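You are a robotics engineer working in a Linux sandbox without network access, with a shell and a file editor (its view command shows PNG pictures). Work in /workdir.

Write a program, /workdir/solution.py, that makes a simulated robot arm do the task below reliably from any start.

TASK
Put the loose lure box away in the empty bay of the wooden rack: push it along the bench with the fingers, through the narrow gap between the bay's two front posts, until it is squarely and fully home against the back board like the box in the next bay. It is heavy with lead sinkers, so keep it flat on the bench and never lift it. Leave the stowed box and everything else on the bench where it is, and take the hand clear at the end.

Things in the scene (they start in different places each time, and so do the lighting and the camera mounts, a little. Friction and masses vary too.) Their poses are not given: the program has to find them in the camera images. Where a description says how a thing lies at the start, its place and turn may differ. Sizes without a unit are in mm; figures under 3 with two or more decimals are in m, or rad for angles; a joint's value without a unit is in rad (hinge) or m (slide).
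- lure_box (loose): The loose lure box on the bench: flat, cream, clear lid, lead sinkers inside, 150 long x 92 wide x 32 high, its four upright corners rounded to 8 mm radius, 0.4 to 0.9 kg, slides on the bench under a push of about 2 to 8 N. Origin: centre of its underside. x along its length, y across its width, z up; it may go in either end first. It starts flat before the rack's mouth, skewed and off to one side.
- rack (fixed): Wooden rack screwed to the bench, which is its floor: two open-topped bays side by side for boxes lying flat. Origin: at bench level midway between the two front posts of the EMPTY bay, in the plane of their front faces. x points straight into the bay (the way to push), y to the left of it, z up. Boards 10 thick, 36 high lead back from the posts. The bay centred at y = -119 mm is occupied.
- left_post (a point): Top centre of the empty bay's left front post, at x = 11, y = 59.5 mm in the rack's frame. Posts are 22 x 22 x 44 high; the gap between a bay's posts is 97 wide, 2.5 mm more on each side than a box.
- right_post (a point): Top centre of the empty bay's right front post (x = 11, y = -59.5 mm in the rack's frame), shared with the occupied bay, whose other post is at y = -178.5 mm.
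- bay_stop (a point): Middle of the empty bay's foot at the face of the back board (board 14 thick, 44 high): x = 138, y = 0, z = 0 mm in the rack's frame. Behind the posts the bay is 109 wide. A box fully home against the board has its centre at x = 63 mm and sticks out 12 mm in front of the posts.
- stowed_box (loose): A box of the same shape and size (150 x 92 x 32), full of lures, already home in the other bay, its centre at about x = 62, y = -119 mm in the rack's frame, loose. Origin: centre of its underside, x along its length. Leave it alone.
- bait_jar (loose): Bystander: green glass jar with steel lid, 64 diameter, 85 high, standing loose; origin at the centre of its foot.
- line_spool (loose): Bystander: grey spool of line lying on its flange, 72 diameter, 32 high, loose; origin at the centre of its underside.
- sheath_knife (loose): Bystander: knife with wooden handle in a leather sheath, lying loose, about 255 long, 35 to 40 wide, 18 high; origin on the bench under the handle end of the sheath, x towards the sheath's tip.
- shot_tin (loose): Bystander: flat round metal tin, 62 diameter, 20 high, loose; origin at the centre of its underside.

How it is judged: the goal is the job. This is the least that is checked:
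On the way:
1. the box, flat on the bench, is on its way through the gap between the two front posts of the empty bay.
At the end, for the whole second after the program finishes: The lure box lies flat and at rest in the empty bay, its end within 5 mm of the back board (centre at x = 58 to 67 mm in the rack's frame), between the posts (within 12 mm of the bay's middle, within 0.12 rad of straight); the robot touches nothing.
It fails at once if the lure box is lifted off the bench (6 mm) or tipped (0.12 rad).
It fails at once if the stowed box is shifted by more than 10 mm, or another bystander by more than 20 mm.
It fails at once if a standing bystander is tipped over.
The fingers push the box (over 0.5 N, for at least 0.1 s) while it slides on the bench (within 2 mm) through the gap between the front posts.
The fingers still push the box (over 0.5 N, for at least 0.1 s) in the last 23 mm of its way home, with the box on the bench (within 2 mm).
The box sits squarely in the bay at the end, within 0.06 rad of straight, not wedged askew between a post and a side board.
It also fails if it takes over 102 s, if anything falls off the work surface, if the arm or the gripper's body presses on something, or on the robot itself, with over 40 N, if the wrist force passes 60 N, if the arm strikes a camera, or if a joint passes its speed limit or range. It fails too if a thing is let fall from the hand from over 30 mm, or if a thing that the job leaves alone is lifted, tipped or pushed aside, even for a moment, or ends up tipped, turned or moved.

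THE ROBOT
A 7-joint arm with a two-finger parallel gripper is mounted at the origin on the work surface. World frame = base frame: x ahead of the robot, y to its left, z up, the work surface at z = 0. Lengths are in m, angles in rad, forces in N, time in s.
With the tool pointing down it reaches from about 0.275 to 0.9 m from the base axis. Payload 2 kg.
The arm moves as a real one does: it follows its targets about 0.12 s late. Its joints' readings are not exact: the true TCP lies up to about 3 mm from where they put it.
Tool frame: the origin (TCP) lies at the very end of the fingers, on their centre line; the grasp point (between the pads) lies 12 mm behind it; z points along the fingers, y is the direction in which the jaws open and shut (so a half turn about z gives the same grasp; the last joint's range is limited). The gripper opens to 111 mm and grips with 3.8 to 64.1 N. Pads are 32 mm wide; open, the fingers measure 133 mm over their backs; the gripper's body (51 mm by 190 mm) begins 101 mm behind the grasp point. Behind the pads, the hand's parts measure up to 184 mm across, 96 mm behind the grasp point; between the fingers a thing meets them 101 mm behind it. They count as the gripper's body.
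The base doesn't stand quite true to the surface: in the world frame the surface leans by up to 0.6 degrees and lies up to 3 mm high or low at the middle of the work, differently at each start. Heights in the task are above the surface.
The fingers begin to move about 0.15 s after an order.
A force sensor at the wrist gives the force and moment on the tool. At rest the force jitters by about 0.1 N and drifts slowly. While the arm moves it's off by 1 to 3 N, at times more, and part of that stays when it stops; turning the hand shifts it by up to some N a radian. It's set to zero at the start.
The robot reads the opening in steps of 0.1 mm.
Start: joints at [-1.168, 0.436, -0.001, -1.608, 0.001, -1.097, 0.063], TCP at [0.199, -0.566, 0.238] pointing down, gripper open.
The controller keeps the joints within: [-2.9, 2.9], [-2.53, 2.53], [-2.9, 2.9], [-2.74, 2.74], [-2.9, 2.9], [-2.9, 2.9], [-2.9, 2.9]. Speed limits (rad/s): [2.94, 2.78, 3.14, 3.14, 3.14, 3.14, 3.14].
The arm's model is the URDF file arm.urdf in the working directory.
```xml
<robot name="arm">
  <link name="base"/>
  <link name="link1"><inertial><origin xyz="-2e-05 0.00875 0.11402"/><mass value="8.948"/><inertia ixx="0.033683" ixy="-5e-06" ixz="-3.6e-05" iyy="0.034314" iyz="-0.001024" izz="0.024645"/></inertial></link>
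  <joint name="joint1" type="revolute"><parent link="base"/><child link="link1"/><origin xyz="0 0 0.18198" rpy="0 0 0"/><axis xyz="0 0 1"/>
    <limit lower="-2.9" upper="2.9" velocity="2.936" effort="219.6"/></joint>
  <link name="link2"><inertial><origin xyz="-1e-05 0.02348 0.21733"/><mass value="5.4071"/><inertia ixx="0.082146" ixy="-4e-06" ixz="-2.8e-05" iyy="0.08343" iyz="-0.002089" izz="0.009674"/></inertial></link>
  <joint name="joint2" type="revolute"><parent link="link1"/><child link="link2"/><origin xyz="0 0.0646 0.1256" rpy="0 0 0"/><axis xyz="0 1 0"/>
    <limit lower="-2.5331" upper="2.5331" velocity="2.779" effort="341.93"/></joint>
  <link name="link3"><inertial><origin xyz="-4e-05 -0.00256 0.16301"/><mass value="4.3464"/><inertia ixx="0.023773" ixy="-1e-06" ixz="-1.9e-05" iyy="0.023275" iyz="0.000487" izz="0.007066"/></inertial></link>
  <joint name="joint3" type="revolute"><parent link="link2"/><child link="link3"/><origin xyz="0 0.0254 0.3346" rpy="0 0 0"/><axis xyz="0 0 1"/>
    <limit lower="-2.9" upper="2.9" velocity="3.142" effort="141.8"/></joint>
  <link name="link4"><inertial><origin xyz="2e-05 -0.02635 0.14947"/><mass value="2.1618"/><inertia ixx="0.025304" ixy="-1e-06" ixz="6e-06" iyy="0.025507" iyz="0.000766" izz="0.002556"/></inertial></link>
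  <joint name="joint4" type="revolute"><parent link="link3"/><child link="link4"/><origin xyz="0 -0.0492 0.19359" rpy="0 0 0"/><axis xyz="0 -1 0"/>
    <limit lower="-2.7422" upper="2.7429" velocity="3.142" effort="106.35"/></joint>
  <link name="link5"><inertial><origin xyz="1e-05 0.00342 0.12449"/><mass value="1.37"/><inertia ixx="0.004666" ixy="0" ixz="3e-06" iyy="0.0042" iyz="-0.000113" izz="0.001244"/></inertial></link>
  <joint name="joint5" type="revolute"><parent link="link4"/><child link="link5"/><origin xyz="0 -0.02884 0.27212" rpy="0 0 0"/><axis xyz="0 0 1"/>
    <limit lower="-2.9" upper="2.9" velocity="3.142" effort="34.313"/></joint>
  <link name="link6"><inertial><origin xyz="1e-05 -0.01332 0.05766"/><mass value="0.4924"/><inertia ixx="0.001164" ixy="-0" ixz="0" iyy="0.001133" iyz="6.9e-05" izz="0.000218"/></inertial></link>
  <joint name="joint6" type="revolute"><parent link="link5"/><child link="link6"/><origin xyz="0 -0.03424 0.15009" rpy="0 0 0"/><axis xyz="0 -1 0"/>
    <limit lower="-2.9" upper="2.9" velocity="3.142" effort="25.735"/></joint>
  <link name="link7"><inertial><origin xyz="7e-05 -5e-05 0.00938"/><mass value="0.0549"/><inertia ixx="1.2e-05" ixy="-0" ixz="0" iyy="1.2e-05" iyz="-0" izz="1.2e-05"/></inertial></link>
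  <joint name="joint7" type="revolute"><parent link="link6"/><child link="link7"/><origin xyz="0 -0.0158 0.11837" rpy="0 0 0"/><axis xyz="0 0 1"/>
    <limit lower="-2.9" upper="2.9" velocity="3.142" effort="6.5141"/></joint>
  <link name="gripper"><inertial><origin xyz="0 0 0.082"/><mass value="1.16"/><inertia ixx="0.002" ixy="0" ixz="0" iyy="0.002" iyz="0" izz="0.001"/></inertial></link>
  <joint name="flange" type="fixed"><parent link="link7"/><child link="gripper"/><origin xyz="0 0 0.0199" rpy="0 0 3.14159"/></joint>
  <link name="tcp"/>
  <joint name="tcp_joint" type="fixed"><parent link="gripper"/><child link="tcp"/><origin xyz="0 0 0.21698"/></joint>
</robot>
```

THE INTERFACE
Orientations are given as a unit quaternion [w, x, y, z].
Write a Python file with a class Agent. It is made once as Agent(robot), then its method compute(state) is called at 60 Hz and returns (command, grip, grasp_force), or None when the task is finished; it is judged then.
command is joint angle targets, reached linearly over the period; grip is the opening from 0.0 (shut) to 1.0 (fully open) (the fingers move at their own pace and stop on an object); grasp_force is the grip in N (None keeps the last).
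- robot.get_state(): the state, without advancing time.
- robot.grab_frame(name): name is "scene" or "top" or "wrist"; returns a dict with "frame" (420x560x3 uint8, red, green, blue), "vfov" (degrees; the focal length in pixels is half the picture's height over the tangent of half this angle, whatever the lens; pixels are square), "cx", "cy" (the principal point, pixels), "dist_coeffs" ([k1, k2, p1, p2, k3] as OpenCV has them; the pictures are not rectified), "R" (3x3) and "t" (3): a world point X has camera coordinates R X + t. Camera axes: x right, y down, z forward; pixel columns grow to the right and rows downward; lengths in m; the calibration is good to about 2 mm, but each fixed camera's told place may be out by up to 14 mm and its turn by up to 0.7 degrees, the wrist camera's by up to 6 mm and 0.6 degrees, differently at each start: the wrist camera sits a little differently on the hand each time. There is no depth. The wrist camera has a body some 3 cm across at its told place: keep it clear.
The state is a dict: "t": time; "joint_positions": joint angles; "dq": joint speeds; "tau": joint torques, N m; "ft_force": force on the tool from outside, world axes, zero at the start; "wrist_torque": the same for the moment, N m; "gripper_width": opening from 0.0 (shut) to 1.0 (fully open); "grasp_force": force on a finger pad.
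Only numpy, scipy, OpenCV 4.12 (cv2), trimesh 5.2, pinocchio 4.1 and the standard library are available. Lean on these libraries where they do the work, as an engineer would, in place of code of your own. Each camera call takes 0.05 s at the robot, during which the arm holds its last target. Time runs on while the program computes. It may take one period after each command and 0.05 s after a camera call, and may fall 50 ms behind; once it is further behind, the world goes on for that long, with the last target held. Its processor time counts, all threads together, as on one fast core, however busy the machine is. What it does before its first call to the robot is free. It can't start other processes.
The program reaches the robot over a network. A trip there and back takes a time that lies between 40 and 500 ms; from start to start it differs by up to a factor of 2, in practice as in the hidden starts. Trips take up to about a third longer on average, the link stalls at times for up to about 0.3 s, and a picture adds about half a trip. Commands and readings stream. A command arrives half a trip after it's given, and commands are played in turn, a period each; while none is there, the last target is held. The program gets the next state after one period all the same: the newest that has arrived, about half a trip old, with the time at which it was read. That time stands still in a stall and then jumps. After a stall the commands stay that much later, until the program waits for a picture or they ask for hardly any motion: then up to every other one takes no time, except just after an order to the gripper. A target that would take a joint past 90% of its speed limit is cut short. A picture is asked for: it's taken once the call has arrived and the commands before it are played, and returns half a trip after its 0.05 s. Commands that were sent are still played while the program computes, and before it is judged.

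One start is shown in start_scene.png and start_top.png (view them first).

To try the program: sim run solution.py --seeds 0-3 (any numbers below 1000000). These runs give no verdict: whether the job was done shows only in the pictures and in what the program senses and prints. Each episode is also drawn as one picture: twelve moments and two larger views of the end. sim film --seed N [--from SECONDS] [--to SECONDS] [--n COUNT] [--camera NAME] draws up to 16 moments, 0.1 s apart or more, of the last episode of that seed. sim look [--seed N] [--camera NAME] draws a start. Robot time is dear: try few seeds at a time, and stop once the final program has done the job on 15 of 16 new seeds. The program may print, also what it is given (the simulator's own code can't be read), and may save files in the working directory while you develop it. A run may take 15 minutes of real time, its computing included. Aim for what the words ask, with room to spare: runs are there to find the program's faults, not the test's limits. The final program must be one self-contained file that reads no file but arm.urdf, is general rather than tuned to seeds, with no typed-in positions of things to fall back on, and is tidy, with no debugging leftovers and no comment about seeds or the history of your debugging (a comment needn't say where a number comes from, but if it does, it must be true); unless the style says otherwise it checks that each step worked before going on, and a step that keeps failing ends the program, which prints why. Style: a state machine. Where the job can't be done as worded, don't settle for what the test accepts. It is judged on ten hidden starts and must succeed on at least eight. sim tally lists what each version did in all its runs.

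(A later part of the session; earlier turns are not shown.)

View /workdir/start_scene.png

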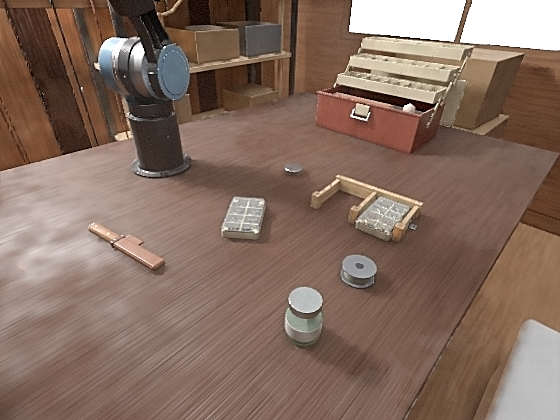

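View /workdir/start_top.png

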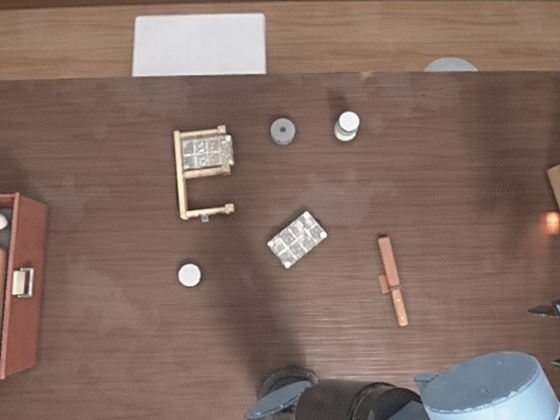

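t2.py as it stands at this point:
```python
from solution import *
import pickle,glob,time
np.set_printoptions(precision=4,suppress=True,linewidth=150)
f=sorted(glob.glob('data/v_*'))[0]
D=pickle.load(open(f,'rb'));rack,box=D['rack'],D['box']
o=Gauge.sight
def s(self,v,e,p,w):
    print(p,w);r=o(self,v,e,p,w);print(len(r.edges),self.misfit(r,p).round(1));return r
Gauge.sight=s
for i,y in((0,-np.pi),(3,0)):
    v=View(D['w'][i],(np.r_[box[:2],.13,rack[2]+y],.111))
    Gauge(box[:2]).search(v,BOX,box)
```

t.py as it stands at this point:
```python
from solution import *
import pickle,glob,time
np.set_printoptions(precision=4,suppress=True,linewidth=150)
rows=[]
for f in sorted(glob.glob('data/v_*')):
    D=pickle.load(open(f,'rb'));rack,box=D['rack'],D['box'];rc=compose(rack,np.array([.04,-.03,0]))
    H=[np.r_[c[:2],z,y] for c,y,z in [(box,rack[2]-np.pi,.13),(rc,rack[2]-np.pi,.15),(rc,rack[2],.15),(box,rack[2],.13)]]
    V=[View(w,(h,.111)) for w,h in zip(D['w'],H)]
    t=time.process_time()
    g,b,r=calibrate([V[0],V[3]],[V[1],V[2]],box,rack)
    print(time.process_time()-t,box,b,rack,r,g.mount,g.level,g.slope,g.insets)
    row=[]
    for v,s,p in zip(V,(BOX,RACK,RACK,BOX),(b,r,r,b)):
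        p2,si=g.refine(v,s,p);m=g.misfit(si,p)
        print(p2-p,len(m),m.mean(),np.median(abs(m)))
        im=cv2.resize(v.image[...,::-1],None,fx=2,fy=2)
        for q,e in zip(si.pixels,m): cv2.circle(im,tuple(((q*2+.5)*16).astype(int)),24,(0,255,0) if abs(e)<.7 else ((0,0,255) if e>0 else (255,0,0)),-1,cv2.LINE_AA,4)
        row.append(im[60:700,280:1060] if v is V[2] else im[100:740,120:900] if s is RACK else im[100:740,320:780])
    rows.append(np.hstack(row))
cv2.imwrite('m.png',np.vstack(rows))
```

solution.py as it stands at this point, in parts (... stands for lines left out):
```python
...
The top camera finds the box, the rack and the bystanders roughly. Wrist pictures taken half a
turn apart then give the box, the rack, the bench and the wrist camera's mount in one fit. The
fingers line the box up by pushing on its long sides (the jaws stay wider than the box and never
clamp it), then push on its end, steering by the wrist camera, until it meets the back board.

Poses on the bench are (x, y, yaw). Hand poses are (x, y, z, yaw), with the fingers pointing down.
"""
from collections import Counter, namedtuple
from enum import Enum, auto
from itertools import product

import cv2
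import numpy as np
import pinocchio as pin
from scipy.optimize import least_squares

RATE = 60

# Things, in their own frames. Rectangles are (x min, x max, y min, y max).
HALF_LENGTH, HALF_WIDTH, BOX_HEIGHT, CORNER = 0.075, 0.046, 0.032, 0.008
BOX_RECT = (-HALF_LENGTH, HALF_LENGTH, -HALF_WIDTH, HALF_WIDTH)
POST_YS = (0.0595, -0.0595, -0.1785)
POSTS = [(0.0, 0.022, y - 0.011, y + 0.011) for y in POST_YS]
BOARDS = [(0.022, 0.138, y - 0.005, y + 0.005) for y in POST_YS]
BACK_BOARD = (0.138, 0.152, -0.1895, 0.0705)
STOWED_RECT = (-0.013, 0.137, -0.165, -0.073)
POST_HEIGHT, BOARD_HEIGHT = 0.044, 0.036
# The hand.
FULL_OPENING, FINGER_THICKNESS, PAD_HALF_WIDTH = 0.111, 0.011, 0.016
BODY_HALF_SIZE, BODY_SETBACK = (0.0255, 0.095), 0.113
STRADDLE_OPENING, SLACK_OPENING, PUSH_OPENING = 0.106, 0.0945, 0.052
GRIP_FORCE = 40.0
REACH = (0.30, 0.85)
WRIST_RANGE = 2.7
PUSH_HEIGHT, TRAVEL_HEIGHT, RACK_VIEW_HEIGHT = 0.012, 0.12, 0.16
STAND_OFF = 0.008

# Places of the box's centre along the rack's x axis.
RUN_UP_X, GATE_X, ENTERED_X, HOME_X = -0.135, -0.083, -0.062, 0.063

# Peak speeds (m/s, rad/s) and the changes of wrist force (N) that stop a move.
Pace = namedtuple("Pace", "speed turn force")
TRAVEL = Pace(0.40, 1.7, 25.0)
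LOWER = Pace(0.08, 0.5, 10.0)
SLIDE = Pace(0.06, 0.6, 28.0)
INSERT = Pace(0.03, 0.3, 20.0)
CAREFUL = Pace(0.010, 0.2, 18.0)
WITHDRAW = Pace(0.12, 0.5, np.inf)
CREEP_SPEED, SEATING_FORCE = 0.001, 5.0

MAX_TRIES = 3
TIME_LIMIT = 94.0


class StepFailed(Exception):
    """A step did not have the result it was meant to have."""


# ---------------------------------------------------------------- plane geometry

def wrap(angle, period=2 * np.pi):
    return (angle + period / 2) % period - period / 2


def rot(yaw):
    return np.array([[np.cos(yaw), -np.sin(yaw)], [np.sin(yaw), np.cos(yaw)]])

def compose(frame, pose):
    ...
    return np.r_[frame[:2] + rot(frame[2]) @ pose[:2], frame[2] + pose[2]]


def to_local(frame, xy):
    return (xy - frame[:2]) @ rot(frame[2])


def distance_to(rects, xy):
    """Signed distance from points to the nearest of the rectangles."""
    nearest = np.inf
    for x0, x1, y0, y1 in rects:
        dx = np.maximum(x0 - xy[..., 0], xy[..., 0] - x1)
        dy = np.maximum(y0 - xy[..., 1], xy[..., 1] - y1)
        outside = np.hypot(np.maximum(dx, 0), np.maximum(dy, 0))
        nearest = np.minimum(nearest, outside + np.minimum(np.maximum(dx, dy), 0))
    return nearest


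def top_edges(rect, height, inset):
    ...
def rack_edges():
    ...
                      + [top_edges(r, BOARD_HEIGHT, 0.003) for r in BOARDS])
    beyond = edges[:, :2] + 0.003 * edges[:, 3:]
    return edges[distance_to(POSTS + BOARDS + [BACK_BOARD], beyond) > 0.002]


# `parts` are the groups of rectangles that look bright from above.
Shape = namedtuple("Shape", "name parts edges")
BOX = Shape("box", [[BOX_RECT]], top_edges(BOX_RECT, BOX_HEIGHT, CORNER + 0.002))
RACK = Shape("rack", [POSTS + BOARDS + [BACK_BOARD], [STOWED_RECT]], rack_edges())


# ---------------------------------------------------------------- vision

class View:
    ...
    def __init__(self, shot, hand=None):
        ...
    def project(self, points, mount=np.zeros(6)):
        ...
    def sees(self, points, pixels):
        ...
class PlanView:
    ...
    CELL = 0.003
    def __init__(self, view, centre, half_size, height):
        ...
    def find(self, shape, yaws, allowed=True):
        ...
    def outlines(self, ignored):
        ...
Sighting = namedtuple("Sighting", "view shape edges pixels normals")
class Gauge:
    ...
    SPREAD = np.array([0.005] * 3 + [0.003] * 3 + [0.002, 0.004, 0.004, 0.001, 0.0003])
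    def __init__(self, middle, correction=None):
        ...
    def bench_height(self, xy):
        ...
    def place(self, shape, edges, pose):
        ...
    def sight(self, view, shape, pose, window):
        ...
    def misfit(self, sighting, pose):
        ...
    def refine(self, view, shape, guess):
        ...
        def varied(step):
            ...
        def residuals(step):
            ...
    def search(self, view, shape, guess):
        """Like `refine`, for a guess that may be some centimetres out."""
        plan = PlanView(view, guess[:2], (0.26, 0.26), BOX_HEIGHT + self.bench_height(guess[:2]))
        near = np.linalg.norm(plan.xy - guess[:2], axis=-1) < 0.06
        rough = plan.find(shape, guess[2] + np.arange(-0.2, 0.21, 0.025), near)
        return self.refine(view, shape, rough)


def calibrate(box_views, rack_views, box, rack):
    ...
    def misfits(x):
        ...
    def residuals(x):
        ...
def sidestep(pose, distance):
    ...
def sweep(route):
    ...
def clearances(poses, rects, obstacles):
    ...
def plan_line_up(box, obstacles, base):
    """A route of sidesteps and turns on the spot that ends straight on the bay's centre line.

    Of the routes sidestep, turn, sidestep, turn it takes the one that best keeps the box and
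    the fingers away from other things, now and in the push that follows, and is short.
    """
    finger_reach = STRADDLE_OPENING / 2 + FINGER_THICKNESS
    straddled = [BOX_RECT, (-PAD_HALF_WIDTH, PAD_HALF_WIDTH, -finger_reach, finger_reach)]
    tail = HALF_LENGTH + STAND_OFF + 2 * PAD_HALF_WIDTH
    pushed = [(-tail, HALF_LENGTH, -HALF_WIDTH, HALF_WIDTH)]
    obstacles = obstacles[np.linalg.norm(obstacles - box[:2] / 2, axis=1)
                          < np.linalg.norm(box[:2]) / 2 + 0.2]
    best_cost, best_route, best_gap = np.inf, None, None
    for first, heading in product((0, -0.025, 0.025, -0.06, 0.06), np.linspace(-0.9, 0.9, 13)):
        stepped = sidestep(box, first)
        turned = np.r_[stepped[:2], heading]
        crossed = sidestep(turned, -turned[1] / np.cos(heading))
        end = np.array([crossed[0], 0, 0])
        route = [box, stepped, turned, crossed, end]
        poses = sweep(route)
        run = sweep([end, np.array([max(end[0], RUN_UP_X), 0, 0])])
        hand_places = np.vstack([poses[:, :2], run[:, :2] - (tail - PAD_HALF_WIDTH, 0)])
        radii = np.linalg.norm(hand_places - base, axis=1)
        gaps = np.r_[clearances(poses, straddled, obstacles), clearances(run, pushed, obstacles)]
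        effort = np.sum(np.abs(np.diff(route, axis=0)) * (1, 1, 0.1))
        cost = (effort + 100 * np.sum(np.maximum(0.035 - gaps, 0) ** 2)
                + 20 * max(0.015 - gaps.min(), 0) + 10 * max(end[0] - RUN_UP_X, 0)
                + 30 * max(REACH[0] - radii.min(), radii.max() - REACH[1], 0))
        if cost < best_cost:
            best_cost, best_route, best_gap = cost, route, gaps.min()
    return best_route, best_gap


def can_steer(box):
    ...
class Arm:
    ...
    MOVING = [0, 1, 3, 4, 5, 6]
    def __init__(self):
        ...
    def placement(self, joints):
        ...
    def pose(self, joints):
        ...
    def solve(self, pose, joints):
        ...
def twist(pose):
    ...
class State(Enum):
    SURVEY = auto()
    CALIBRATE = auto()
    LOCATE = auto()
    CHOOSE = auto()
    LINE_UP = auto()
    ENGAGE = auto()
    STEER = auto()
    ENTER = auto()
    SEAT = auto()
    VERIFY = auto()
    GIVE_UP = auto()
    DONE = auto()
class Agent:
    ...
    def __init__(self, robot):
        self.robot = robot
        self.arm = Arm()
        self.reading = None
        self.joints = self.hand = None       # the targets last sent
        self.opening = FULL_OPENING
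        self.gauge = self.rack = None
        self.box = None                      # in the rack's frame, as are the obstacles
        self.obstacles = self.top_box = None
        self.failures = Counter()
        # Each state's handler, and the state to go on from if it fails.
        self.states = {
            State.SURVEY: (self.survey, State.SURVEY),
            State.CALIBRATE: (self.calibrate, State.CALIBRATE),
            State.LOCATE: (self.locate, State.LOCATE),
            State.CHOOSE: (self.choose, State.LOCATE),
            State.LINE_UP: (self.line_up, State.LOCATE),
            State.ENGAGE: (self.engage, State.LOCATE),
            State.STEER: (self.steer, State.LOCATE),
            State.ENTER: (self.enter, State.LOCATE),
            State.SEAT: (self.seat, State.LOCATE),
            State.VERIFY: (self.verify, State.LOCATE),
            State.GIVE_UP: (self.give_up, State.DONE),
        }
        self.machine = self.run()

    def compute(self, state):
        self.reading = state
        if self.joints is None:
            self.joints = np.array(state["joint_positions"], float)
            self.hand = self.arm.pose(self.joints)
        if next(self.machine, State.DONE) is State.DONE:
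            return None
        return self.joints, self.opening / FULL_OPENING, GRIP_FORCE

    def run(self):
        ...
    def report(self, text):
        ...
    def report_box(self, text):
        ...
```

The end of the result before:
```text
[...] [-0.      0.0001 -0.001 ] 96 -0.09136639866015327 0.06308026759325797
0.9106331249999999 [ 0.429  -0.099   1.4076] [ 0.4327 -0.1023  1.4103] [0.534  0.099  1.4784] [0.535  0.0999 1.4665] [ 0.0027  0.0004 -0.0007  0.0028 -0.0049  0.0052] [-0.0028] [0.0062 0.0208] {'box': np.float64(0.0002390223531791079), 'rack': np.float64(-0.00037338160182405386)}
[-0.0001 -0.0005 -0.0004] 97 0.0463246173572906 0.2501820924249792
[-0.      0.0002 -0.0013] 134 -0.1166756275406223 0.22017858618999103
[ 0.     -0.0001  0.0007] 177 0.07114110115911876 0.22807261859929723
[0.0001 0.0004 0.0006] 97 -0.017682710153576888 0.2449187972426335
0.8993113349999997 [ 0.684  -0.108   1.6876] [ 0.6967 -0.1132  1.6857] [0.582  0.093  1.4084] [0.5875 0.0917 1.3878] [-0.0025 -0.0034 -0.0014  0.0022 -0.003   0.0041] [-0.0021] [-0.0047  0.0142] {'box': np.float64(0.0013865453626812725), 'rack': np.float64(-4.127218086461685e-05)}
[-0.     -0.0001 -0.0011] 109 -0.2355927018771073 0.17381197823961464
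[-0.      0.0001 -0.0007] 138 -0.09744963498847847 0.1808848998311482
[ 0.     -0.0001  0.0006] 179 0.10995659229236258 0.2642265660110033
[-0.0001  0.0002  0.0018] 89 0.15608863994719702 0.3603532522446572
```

```bash
cd /workdir; cat > t2.py <<'E'
from solution import *
import solution as S,pickle,glob,time
np.set_printoptions(precision=4,suppress=True,linewidth=150)
E0=BOX.edges.copy()
for f in sorted(glob.glob('data/v_*')):
    D=pickle.load(open(f,'rb'));rack,box=D['rack'],D['box'];rc=compose(rack,np.array([.04,-.03,0]))
    H=[np.r_[c[:2],z,y] for c,y,z in [(box,rack[2]-np.pi,.13),(rc,rack[2]-np.pi,.15),(rc,rack[2],.15),(box,rack[2],.13)]]
    V=[View(w,(h,.111)) for w,h in zip(D['w'],H)]
    for h in (.034,.032,.030,.028,.026):
        BOX.edges[:,2]=h
        g,b,r=calibrate([V[0],V[3]],[V[1],V[2]],box,rack)
        c=sum(np.log1p((g.misfit(g.sight(v,s,p,3),p)/.7)**2).sum() for v,s,p in zip(V,(BOX,RACK,RACK,BOX),(b,r,r,b)))
        print(h,round(c),b,r,g.correction)
E
python3 t2.py
```

```text
0.034 166 [ 0.6251 -0.14    1.9229] [0.44   0.202  1.7684] [ 0.0008 -0.0042 -0.0009 -0.0017  0.0018  0.0027 -0.0009 -0.0143  0.0128  0.0006  0.0004]
0.032 154 [ 0.6252 -0.1401  1.9232] [0.44   0.202  1.7684] [ 0.0009 -0.0042 -0.0009 -0.0017  0.0021  0.0022 -0.0007 -0.0133  0.0098  0.0005  0.0004]
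0.03 142 [ 0.6252 -0.1402  1.9233] [0.44   0.2019 1.7683] [ 0.0009 -0.004  -0.0008 -0.0017  0.0023  0.0018 -0.0005 -0.0122  0.0067  0.0004  0.0004]
0.028 136 [ 0.6253 -0.1402  1.9234] [0.44   0.2019 1.7683] [ 0.0009 -0.0039 -0.0007 -0.0017  0.0025  0.0013 -0.0003 -0.0113  0.0036  0.0003  0.0004]
0.026 130 [ 0.6253 -0.1403  1.9233] [0.44   0.2018 1.7683] [ 0.0007 -0.0038 -0.0006 -0.0018  0.0026  0.0008 -0.     -0.0103  0.0004  0.0002  0.0004]
0.034 121 [ 0.4328 -0.1022  1.4104] [0.535  0.1    1.4664] [ 0.0024  0.0007 -0.0006  0.0027 -0.0052  0.0058 -0.0031  0.0081  0.0238  0.0004 -0.0004]
0.032 103 [ 0.4327 -0.1023  1.4103] [0.535  0.0999 1.4665] [ 0.0027  0.0004 -0.0007  0.0028 -0.0049  0.0052 -0.0028  0.0062  0.0208  0.0002 -0.0004]
0.03 87 [ 0.4327 -0.1023  1.4103] [0.535  0.0998 1.4667] [ 0.0028  0.0002 -0.0008  0.0029 -0.0047  0.0045 -0.0025  0.0041  0.0176  0.0002 -0.0003]
0.028 77 [ 0.4326 -0.1024  1.4103] [0.535  0.0997 1.4669] [ 0.0027  0.     -0.0008  0.003  -0.0046  0.0037 -0.0021  0.0019  0.0142  0.0001 -0.0002]
0.026 75 [ 0.4326 -0.1024  1.4103] [0.535  0.0996 1.4672] [ 0.0024 -0.0001 -0.0008  0.003  -0.0044  0.0029 -0.0017 -0.0002  0.0106 -0.     -0.0001]
0.034 164 [ 0.6966 -0.1132  1.685 ] [0.5875 0.0917 1.3879] [-0.0027 -0.0036 -0.0014  0.0023 -0.0033  0.0045 -0.0023 -0.0045  0.0184  0.0016 -0.    ]
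0.032 165 [ 0.6967 -0.1132  1.6857] [0.5875 0.0917 1.3878] [-0.0025 -0.0034 -0.0014  0.0022 -0.003   0.0041 -0.0021 -0.0047  0.0142  0.0014 -0.    ]
0.03 165 [ 0.6967 -0.1133  1.6852] [0.5875 0.0916 1.3876] [-0.0025 -0.0035 -0.0015  0.0023 -0.0028  0.0036 -0.0019 -0.0048  0.0099  0.0012 -0.    ]
0.028 174 [ 0.6968 -0.1133  1.686 ] [0.5875 0.0916 1.3876] [-0.0029 -0.0031 -0.0013  0.0022 -0.0027  0.0032 -0.0017 -0.0049  0.0056  0.001  -0.0001]
0.026 179 [ 0.6968 -0.1134  1.6857] [0.5875 0.0915 1.3875] [-0.0031 -0.0028 -0.0012  0.002  -0.0026  0.0027 -0.0015 -0.0048  0.0013  0.0008 -0.0001]
```

```bash
cd /workdir; cat > states.txt <<'E'

    def survey(self):
        """Find the rack, the box and the bystanders roughly in the top picture."""
        yield from self.wait(0.1)
        plan = PlanView(View(self.robot.grab_frame("top")), *TOP_AREA, RIM_HEIGHT)
        self.rack = plan.find(RACK, np.arange(-np.pi, np.pi, 0.07))
        in_rack = distance_to(sum(RACK.parts, []), to_local(self.rack, plan.xy)) < 0.03
        box = plan.find(BOX, self.rack[2] + np.arange(-np.pi / 2, np.pi / 2, 0.05), ~in_rack)
        on_box = distance_to([BOX_RECT], to_local(box, plan.xy)) < 0.012
        self.box = relative(self.rack, box)
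        self.around_box = plan.outlines(on_box) - box[:2]
        return State.CALIBRATE

    def calibrate(self):
        """Look at the box and the rack from both ends, and measure them finely."""
        box, yaw = compose(self.rack, self.box), self.rack[2]
        bay = compose(self.rack, np.array([HOME_X, 0, 0]))
        height = RACK_VIEW_HEIGHT + 0.02 * self.failures[State.CALIBRATE]
        views = []
        for place, heading, rise in ((box, yaw - np.pi, height - 0.04), (bay, yaw - np.pi, height),
                                     (bay, yaw, height), (box, yaw, height - 0.04)):
            views.append((yield from self.look_at(place[:2], heading, rise)))
        self.gauge, box, self.rack = calibrate(views[::3], views[1:3], box, self.rack)
        self.box = relative(self.rack, box)
        self.obstacles = to_local(self.rack, self.around_box + box[:2])
        self.report_box("found")
        return State.CHOOSE

    def locate(self):
        yield from self.measure_from_above()
        self.report_box("located")
        return State.CHOOSE

    def choose(self):
        """Push on the box's end if that will do; otherwise line it up first."""
        yield
        if self.box[0] > ENTERED_X:
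            return State.ENGAGE
        run = sweep([self.box, np.array([max(self.box[0], RUN_UP_X), 0, 0])])
        clear = self.box[0] > RUN_UP_X or clearances(run, PUSHED, self.obstacles).min() > 0.015
        return State.ENGAGE if clear and can_steer(self.box) else State.LINE_UP

    def line_up(self):
        """Straddle the box with slack jaws and nudge it onto the bay's centre line."""
        route, gap = plan_line_up(self.box, self.obstacles, to_local(self.rack, np.zeros(2)))
        self.report(f"lining up, passing other things at {1e3 * gap:.0f} mm or more")
        hold = np.zeros(3)
        if max(abs(twist(compose(self.rack, pose))) for pose in route) > WRIST_RANGE:
            hold[2] = np.pi
        yield from self.set_down(compose(self.box, hold), STRADDLE_OPENING)
        yield from self.set_jaws(SLACK_OPENING)
        for goal in route[1:]:
            yield from self.push(goal, hold, SLIDE, settle=goal is route[-1])
        yield from self.measure_from_above()
        self.report_box("lined up")
        if not can_steer(self.box):
            raise StepFailed("the box is still out of line")
        return State.ENGAGE

    def engage(self):
        """Set the fingers down behind the box's end."""
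        self.hold = END_HOLD
        yield from self.set_down(compose(self.box, END_HOLD - (STAND_OFF, 0, 0)), PUSH_OPENING)
        return State.STEER if self.box[0] < ENTERED_X else State.ENTER

    def steer(self):
        """Push one stretch towards the posts, taking out the errors seen after the last one."""
        x, y, _ = self.box
        if x < GATE_X - 0.003:
            goal_x = GATE_X if x > GATE_X - 0.05 else min(x + 0.13, GATE_X - 0.035)
            goal_y = y - np.clip(y, -0.2 * (goal_x - x), 0.2 * (goal_x - x))
            yield from self.push(np.array([goal_x, goal_y, 0]), self.hold, SLIDE)
            self.measure_at_fingers()
            self.report_box("pushed")
        if not can_steer(self.box):
            raise StepFailed("the box has strayed from the bay's centre line")
        return State.STEER if self.box[0] < GATE_X - 0.01 else State.ENTER

    def enter(self):
        """Ease the box's nose between the posts, then push it most of the way in."""
        for x, pace in ((ENTERED_X, CAREFUL), (HOME_X - 0.015, INSERT)):
            if self.box[0] < x:
                yield from self.push(np.array([x, 0, 0]), self.hold, pace)
                self.measure_at_fingers()
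                self.report_box("entering")
        return State.SEAT

    def seat(self):
        """Creep on until the back board is felt."""
        yield from self.push(np.array([HOME_X - CREEP_RANGE, 0, 0]), self.hold, CAREFUL)
        resistance = self.thrust() + SEATING_FORCE
        for x in np.arange(HOME_X - CREEP_RANGE, HOME_X + 2 * CREEP_RANGE, CREEP_SPEED / RATE):
            self.box = np.array([x, 0, 0])
            yield from self.send(self.hand_pose(compose(self.box, self.hold), PUSH_HEIGHT))
            if self.thrust() > resistance:
                self.report(f"felt the back board with {self.thrust():.0f} N")
                self.box[0] = HOME_X
                return State.VERIFY
        raise StepFailed("the back board was not felt")

    def verify(self):
        """Check from above that the box is home and square, and take the hand clear."""
        yield from self.measure_from_above()
        self.report_box("checked")
        if np.any(np.abs(self.box - (HOME_X, 0, 0)) > (0.003, 0.008, 0.04)):
            raise StepFailed("the box is not squarely home")
        yield from self.move(self.hand_pose(np.array([RUN_UP_X, 0, 0]), CLEAR_HEIGHT), TRAVEL)
        self.report("the box is home and the hand is clear")
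        return State.DONE

    def give_up(self):
        yield from self.withdraw()
        return State.DONE

    # ------------------------------------------------------------ measuring

    def snap(self):
        return View(self.robot.grab_frame("wrist"), (self.hand, self.opening))

    def look_at(self, xy, yaw, height):
        """Hover with the wrist camera over a world point and return its view."""
        yield from self.withdraw()
        self.opening = FULL_OPENING
        yaw += np.clip(twist(np.r_[xy, yaw]), 0.15 - WRIST_RANGE, WRIST_RANGE - 0.15) - twist(np.r_[xy, yaw])
        pose = compose(np.r_[xy, yaw], np.array([-VIEW_SETBACK, 0, 0]))
        yield from self.move(self.hand_pose(relative(self.rack, pose), height), TRAVEL)
        return self.snap()

    def measure_from_above(self):
        guess = compose(self.rack, self.box)
        height = TRAVEL_HEIGHT + 0.02 * self.failures[State.LOCATE]
        view = yield from self.look_at(guess[:2], self.rack[2], height)
        fit = self.gauge.refine if self.box[0] > ENTERED_X else self.gauge.search
        self.box = relative(self.rack, fit(view, BOX, guess)[0])

    def measure_at_fingers(self):
        """Measure the box that the fingers are pushing, and how they now lie against it."""
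        box, _ = self.gauge.refine(self.snap(), BOX, compose(self.rack, self.box))
        self.box = relative(self.rack, box)
        self.hold = relative(box, self.hand[[0, 1, 3]])
        if np.any(np.abs(self.hold - END_HOLD) > (0.006, 0.012, 0.04)):
            raise StepFailed("the box is not following the fingers")

    def load(self):
        """The force on the hand since it last hung free."""
        return np.mean(self.forces, axis=0) - self.free_force

    def thrust(self):
        """How hard the hand pushes into the bay."""
        return -self.load()[:2] @ rot(self.rack[2])[:, 0]

    # ------------------------------------------------------------ moving

    def hand_pose(self, pose, height):
        """The hand pose at a height above a pose in the rack's frame."""
        world = compose(self.rack, pose)
        bench = self.gauge.bench_height(world[:2]) if self.gauge else 0.0
        return np.r_[world[:2], bench + height, np.arctan2(world[1], world[0]) + twist(world)]

    def send(self, hand):
        self.joints = self.arm.solve(hand, self.joints)
        self.hand = hand
        yield

    def wait(self, seconds):
        for _ in range(round(seconds * RATE)):
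            yield

    def guard(self, pace):
        """If the hand meets more force than it should, go back to where it was read and fail."""
        force = np.linalg.norm(self.load())
        if force > pace.force:
            offset = self.offset()
            for hand in np.linspace(self.hand, self.hand + offset, 12)[1:]:
                yield from self.send(hand)
            raise StepFailed(f"the hand met a force of {force:.0f} N")

    def offset(self):
        """Where the hand was last read, less its target."""
        offset = self.arm.pose(np.asarray(self.reading["joint_positions"], float)) - self.hand
        return np.r_[offset[:3], wrap(offset[3])]

    def move(self, goal, pace, settle=True):
        """Move the hand in a straight line, and with `settle` wait until it rests there."""
        start, change = self.hand, goal - self.hand
        cruise = max(np.linalg.norm(change[:3]) / pace.speed, abs(change[3]) / pace.turn)
        if cruise > 1e-3:
            ramp = np.hanning(round(RATE * RAMP_TIME) + 2)[1:-1]
            speed = np.convolve(np.ones(int(np.ceil(cruise * RATE))), ramp)
            for share in np.cumsum(speed) / speed.sum():
                yield from self.send(start + share * change)
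                yield from self.guard(pace)
        if not settle:
            return
        resting = 0
        for _ in range(3 * RATE):
            yield
            yield from self.guard(pace)
            there = np.all(np.abs(self.offset()) < (0.003, 0.003, 0.003, 0.02))
            resting = resting + 1 if there and np.abs(self.reading["dq"]).max() < 0.006 else 0
            if resting >= 5:
                return
        raise StepFailed("the hand did not come to rest at its target")

    def set_jaws(self, opening):
        self.opening = opening
        for _ in range(3 * RATE):
            yield
            if abs(self.reading["gripper_width"] * FULL_OPENING - opening) < 0.001:
                return
        raise StepFailed("the jaws did not reach their opening")

    def set_down(self, pose, opening):
        """Lower the fingertips to just above the bench at a pose in the rack's frame."""
        self.opening = opening
        yield from self.move(self.hand_pose(pose, TRAVEL_HEIGHT), TRAVEL)
        yield from self.set_jaws(opening)
        self.free_force = np.mean(self.forces, axis=0)
        yield from self.move(self.hand_pose(pose, POST_HEIGHT), LOWER, settle=False)
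        yield from self.move(self.hand_pose(pose, BOX_HEIGHT - 0.006), PROBE)
        yield from self.move(self.hand_pose(pose, PUSH_HEIGHT), LOWER, settle=False)

    def push(self, goal, hold, pace, settle=True):
        """Move the hand so that the box, with the hand at `hold` in its frame, comes to `goal`."""
        try:
            yield from self.move(self.hand_pose(compose(goal, hold), PUSH_HEIGHT), pace, settle)
        finally:
            hand = relative(self.rack, self.hand[[0, 1, 3]])
            self.box = compose(hand, relative(hold, np.zeros(3)))
            self.box[2] = wrap(self.box[2])

    def withdraw(self):
        """If the fingers are down, take them off the box and then raise them."""
        if self.hand[2] > TRAVEL_HEIGHT - 0.02:
            return
        here = relative(self.rack, self.hand[[0, 1, 3]])
        if self.opening > 2 * HALF_WIDTH:
            yield from self.set_jaws(STRADDLE_OPENING)
        else:
            here = compose(here, np.array([-STAND_OFF, 0, 0]))
            yield from self.move(np.r_[compose(self.rack, here)[:2], self.hand[2:]], WITHDRAW, settle=False)
        yield from self.move(self.hand_pose(here, TRAVEL_HEIGHT), WITHDRAW, settle=False)
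E
python3 - <<'E'
s=open('solution.py').read()
s=s.replace("#STATES\n",open('states.txt').read())
s=s.replace("Counter, namedtuple","Counter, deque, namedtuple")
s=s.replace("RATE = 60\n","RATE = 60\nTOP_AREA = ((0.55, 0.0), (0.40, 0.60))  # centre and half size of the area searched\n")
s=s.replace("BOX_RECT = (-HALF","RIM_HEIGHT = 0.028  # the lid's outline shows a little below its top\nBOX_RECT = (-HALF")
s=s.replace("top_edges(BOX_RECT, BOX_HEIGHT,","top_edges(BOX_RECT, RIM_HEIGHT,").replace("(0.26, 0.26), BOX_HEIGHT +","(0.26, 0.26), RIM_HEIGHT +")
s=s.replace('''PUSH_HEIGHT, TRAVEL_HEIGHT, RACK_VIEW_HEIGHT = 0.012, 0.12, 0.16
STAND_OFF = 0.008
''','''PUSH_HEIGHT, TRAVEL_HEIGHT, RACK_VIEW_HEIGHT, CLEAR_HEIGHT = 0.012, 0.12, 0.16, 0.22
STAND_OFF, VIEW_SETBACK = 0.008, 0.035
END_HOLD = np.array([-HALF_LENGTH - PAD_HALF_WIDTH, 0, 0])  # the pushing hand in the box's frame

# Outlines of the box together with the fingers beside it, and behind it.
STRADDLED = [BOX_RECT, (-PAD_HALF_WIDTH, PAD_HALF_WIDTH, -STRADDLE_OPENING / 2 - FINGER_THICKNESS,
                        STRADDLE_OPENING / 2 + FINGER_THICKNESS)]
PUSHED = [(END_HOLD[0] - STAND_OFF - PAD_HALF_WIDTH, *BOX_RECT[1:])]
''')
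a=s.index("    finger_reach =");b=s.index("    obstacles = obstacles[")
s=s[:a]+s[b:]
s=s.replace("run[:, :2] - (tail - PAD_HALF_WIDTH, 0)","run[:, :2] + END_HOLD[:2]").replace("poses, straddled,","poses, STRADDLED,").replace("run, pushed,","run, PUSHED,")
s=s.replace("LOWER = Pace(0.08, 0.5, 10.0)\n","LOWER = Pace(0.12, 0.5, 10.0)\nPROBE = Pace(0.02, 0.2, 8.0)\n").replace("WITHDRAW = Pace(0.12","WITHDRAW = Pace(0.15")
s=s.replace("CREEP_SPEED, SEATING_FORCE = 0.001, 5.0","RAMP_TIME = 0.4\nCREEP_SPEED, CREEP_RANGE, SEATING_FORCE = 0.001, 0.003, 6.0")
s=s.replace('''def distance_to(''','''def relative(frame, pose):
    """The inverse of `compose`."""
    return np.r_[to_local(frame, pose[:2]), wrap(pose[2] - frame[2])]


def distance_to(''',1)
s=s.replace("        self.obstacles = self.top_box = None\n","""        self.obstacles = None
        self.around_box = None               # the obstacles as the top camera saw them from the box
        self.hold = END_HOLD
        self.forces = deque(maxlen=3)
        self.free_force = np.zeros(3)
""")
s=s.replace("        self.reading = state\n","        self.reading = state\n        self.forces.append(state[\"ft_force\"])\n")
s=s.replace("def wrap(angle, period=2 * np.pi):\n    return (angle + period / 2) % period - period / 2","def wrap(angle):\n    return (angle + np.pi) % (2 * np.pi) - np.pi")
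open('solution.py','w').write(s)
E
cat > mkdev.sh <<'E'
cat solution.py > dev.py; cat >> dev.py <<'F'
import pickle
_A=Agent
class _R:
    def __init__(s,r,log): s.r=r;s.log=log
    def grab_frame(s,n):
        f=s.r.grab_frame(n);s.log.append((n,f,s.a.hand,s.a.opening,s.a.box,s.a.reading['t']));return f
class Agent(_A):
    def __init__(s,r):
        s.shots=[];s.tr=[];rr=_R(r,s.shots);rr.a=s;super().__init__(rr)
    def compute(s,st):
        o=super().compute(st)
        s.tr.append(np.r_[st['t'],s.hand,s.offset(),s.load(),st['gripper_width']*.111,st['grasp_force']])
        if o is None:
            n=f'data/run_{s.rack[0]:.3f}_{s.rack[1]:.3f}.pkl';T=np.array(s.tr)
            print(n,'max pad force',T[:,13].max().round(1),'min straddle gap',T[(T[:,3]<.03)&(T[:,12]>.08),12].min(initial=1).round(4),s.gauge and s.gauge.correction.round(4).tolist())
            pickle.dump(dict(shots=s.shots,tr=T,rack=s.rack,obs=s.obstacles,g=s.gauge and (s.gauge.middle,s.gauge.correction)),open(n,'wb'))
        return o
F
E
cat > t.py <<'E'
from solution import *
import pickle,glob,time
D=pickle.load(open(sorted(glob.glob('data/start*'))[0],'rb'))['top'];out=[]
for i in range(1,13):
    D['frame']=cv2.imread(f'pics/look_{i}.png')[...,::-1].copy()
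    class R: grab_frame=lambda s,n:D
    a=Agent(R());t=time.process_time();list(a.survey());t1=time.process_time()
    ob=to_local(a.rack,a.around_box+compose(a.rack,a.box)[:2])
    route,gap=plan_line_up(a.box,ob,to_local(a.rack,np.zeros(2)))
    print(i-1,np.round(route,2).tolist(),round(gap,3),round(t1-t,2),round(time.process_time()-t1,2))
    im=np.full((500,600,3),255,np.uint8);P=lambda p:np.int32(np.c_[450+p[:,0]*700,250-p[:,1]*700])
    for p in P(ob): cv2.circle(im,tuple(p),1,(0,0,255),-1)
    for k,q in enumerate(sweep(route)):
        for x0,x1,y0,y1 in STRADDLED: cv2.polylines(im,[P(np.array([[x0,y0],[x1,y0],[x1,y1],[x0,y1]])@rot(q[2]).T+q[:2])],True,(0,0,0) if k==0 else (200,150,0),2 if k==0 else 1)
    cv2.putText(im,str(i-1),(5,30),0,1,(0,0,0));out.append(im)
cv2.imwrite('m.png',np.vstack([np.hstack(out[i:i+3]) for i in range(0,12,3)]))
E
python3 t.py
```

View /workdir/m.png

```text
0 [[-0.21, -0.03, -0.27], [-0.21, -0.03, -0.27], [-0.21, -0.03, -0.0], [-0.21, 0.0, -0.0], [-0.21, 0.0, 0.0]] 0.054 2.4 0.06
1 [[-0.37, -0.12, 0.18], [-0.37, -0.09, 0.18], [-0.37, -0.09, -0.0], [-0.37, 0.0, -0.0], [-0.37, 0.0, 0.0]] 0.022 2.46 0.1
2 [[-0.21, -0.12, -0.07], [-0.21, -0.12, -0.07], [-0.21, -0.12, -0.0], [-0.21, 0.0, -0.0], [-0.21, 0.0, 0.0]] 0.053 2.11 0.04
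3 [[-0.27, -0.03, 0.03], [-0.27, -0.03, 0.03], [-0.27, -0.03, -0.0], [-0.27, 0.0, -0.0], [-0.27, 0.0, 0.0]] 0.053 2.01 0.06
4 [[-0.17, -0.14, 0.33], [-0.17, -0.14, 0.33], [-0.17, -0.14, -0.0], [-0.17, 0.0, -0.0], [-0.17, 0.0, 0.0]] 0.036 2.19 0.07
5 [[-0.21, 0.07, -0.02], [-0.21, 0.07, -0.02], [-0.21, 0.07, -0.0], [-0.21, 0.0, -0.0], [-0.21, 0.0, 0.0]] 0.059 2.18 0.05
6 [[-0.38, -0.09, 0.63], [-0.38, -0.09, 0.63], [-0.38, -0.09, -0.0], [-0.38, 0.0, -0.0], [-0.38, 0.0, 0.0]] 0.052 2.19 0.08
7 [[-0.42, -0.25, -0.22], [-0.42, -0.25, -0.22], [-0.42, -0.25, -0.15], [-0.39, 0.0, -0.15], [-0.39, 0.0, 0.0]] 0.043 2.17 0.11
8 [[-0.37, -0.02, -0.02], [-0.37, -0.02, -0.02], [-0.37, -0.02, -0.0], [-0.37, 0.0, -0.0], [-0.37, 0.0, 0.0]] 0.05 2.25 0.06
9 [[-0.37, 0.18, -0.97], [-0.39, 0.17, -0.97], [-0.39, 0.17, -0.15], [-0.41, 0.0, -0.15], [-0.41, 0.0, 0.0]] 0.021 2.42 0.11
10 [[-0.25, 0.0, -0.37], [-0.25, 0.0, -0.37], [-0.25, 0.0, -0.0], [-0.25, 0.0, -0.0], [-0.25, 0.0, 0.0]] 0.033 2.21 0.05
11 [[-0.39, -0.22, 0.13], [-0.39, -0.22, 0.13], [-0.39, -0.22, -0.3], [-0.33, 0.0, -0.3], [-0.33, 0.0, 0.0]] 0.039 1.98 0.13
```

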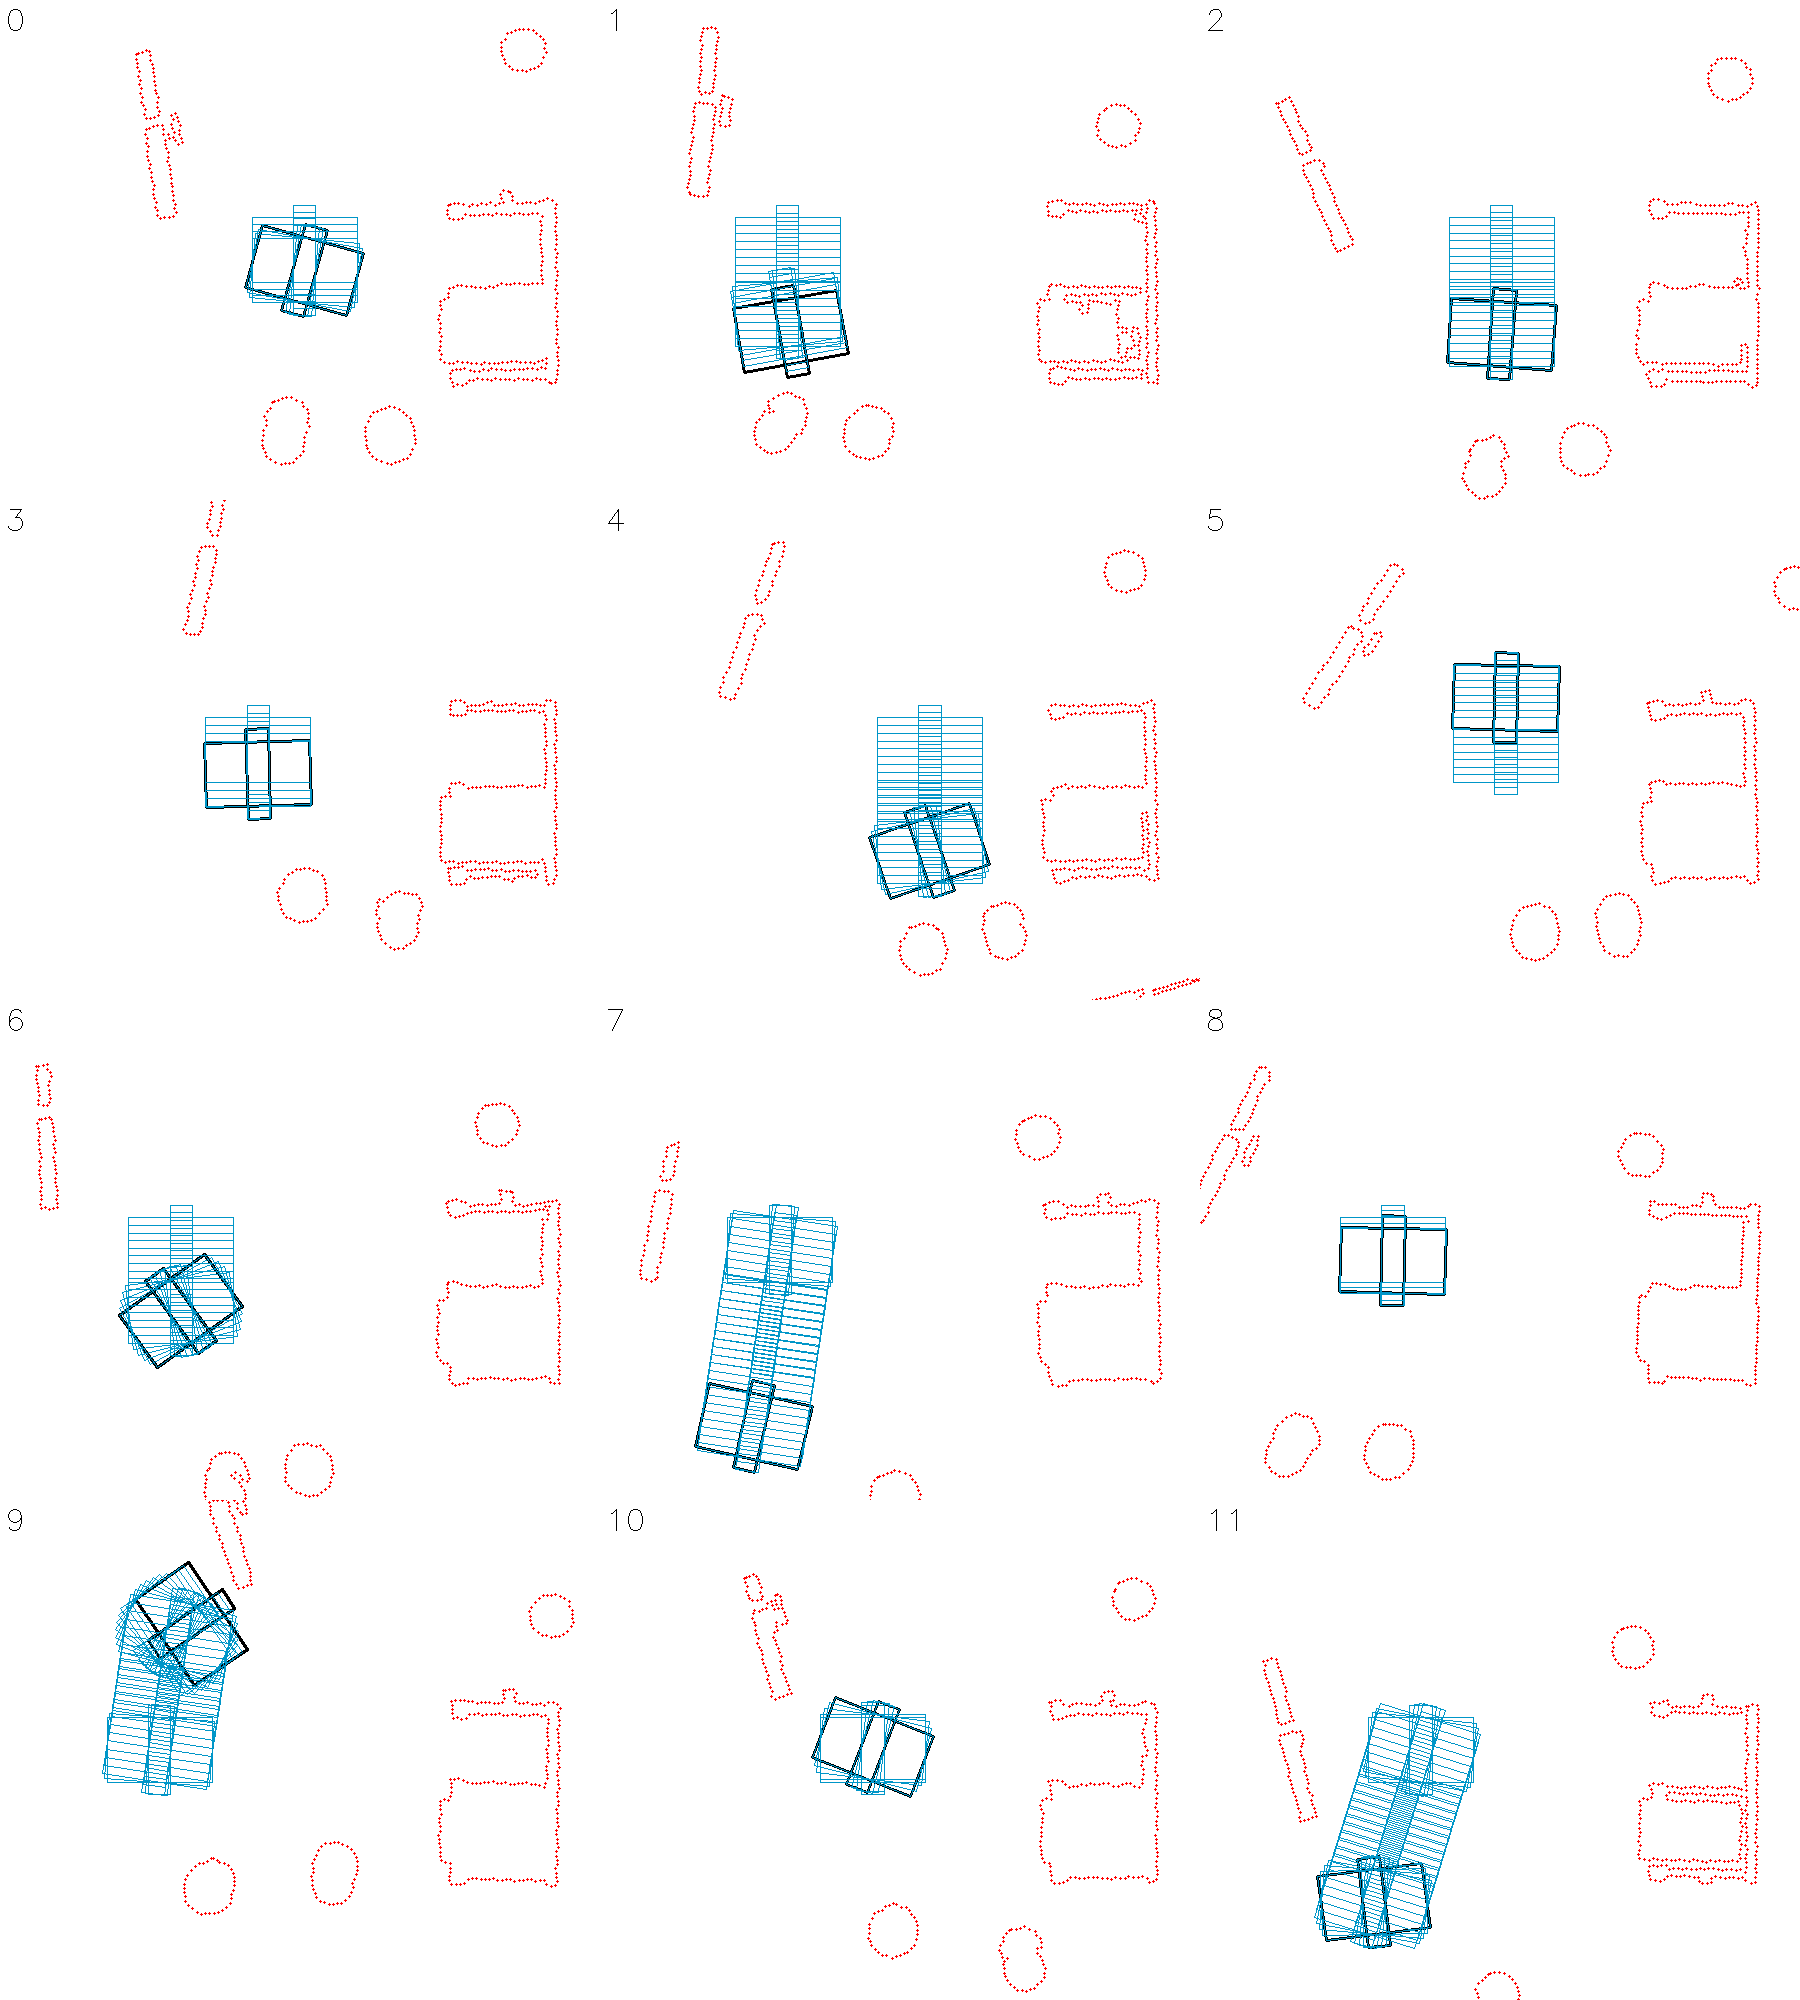

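```bash
cd /workdir; sh mkdev.sh; sim run dev.py --seeds 1,9
```

```text
seed 1: ran (66.13 s, 1.6 s of it while the program computed)
  peaks (forces smoothed over 0.04 s; joint_speed as a share of its limit): {'wrist_N': 8.58, 'joint_speed': 0.56}
  printed:
     11.4 s  found: box at x -371.6 mm, y -115.4 mm, 0.157 rad
     12.1 s  lining up, passing other things at 22 mm or more
     22.6 s  lined up: box at x -373.9 mm, y -1.2 mm, 0.003 rad
     29.9 s  pushed: box at x -243.7 mm, y -0.2 mm, 0.004 rad
     32.9 s  pushed: box at x -117.8 mm, y -0.1 mm, -0.000 rad
     34.3 s  pushed: box at x -82.9 mm, y 0.1 mm, 0.001 rad
     37.1 s  entering: box at x -62.2 mm, y -0.1 mm, -0.002 rad
     41.7 s  entering: box at x 48.0 mm, y -0.0 mm, -0.001 rad
     47.9 s  felt the back board with 8 N
     50.5 s  checked: box at x 60.0 mm, y 0.3 mm, -0.000 rad
     50.5 s  VERIFY failed: the box is not squarely home
     51.5 s  located: box at x 60.0 mm, y 0.3 mm, -0.001 rad
     60.5 s  felt the back board with 6 N
     63.1 s  checked: box at x 60.0 mm, y 0.3 mm, -0.000 rad
     64.7 s  the box is home and the hand is clear
    data/run_0.440_0.202.pkl max pad force 4.3 min straddle gap 0.0945 [-0.0012, -0.0032, -0.0005, -0.0021, 0.0018, 0.0024, -0.0008, -0.0066, 0.005, 0.0, -0.0001]
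seed 9: ran (83.63 s, 1.79 s of it while the program computed)
  peaks (forces smoothed over 0.04 s; joint_speed as a share of its limit): {'wrist_N': 7.45, 'joint_speed': 0.56}
  printed:
     11.0 s  found: box at x -380.4 mm, y 173.9 mm, -0.959 rad
     11.7 s  lining up, passing other things at 25 mm or more
     25.3 s  lined up: box at x -398.1 mm, y 1.4 mm, 0.002 rad
     32.6 s  pushed: box at x -267.6 mm, y -0.6 mm, 0.001 rad
     35.6 s  pushed: box at x -137.7 mm, y -0.0 mm, 0.000 rad
     36.8 s  pushed: box at x -117.5 mm, y 0.2 mm, 0.001 rad
     38.2 s  pushed: box at x -83.2 mm, y -0.1 mm, -0.001 rad
     41.0 s  entering: box at x -62.3 mm, y -0.0 mm, -0.001 rad
     45.4 s  entering: box at x 48.0 mm, y 0.8 mm, 0.012 rad
     51.7 s  felt the back board with 7 N
     54.3 s  checked: box at x 59.6 mm, y -0.3 mm, -0.015 rad
     54.3 s  VERIFY failed: the box is not squarely home
     55.2 s  located: box at x 59.6 mm, y -0.2 mm, -0.015 rad
     65.2 s  felt the back board with 6 N
     67.9 s  checked: box at x 59.9 mm, y 0.7 mm, -0.001 rad
     67.9 s  VERIFY failed: the box is not squarely home
     68.7 s  located: box at x 60.1 mm, y 0.7 mm, -0.002 rad
     78.1 s  felt the back board with 6 N
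     80.7 s  checked: box at x 60.0 mm, y 0.6 mm, -0.002 rad
     82.2 s  the box is home and the hand is clear
    data/run_0.556_0.171.pkl max pad force 3.7 min straddle gap 0.0945 [0.0067, 0.0011, -0.0003, 0.0039, 0.0006, 0.0013, -0.0005, -0.0033, -0.0008, 0.0, -0.0001]
seed 1 drawn, picture: /workdir/pics/film_7_1.png
seed 9 drawn, picture: /workdir/pics/film_7_9.png
2 run
```

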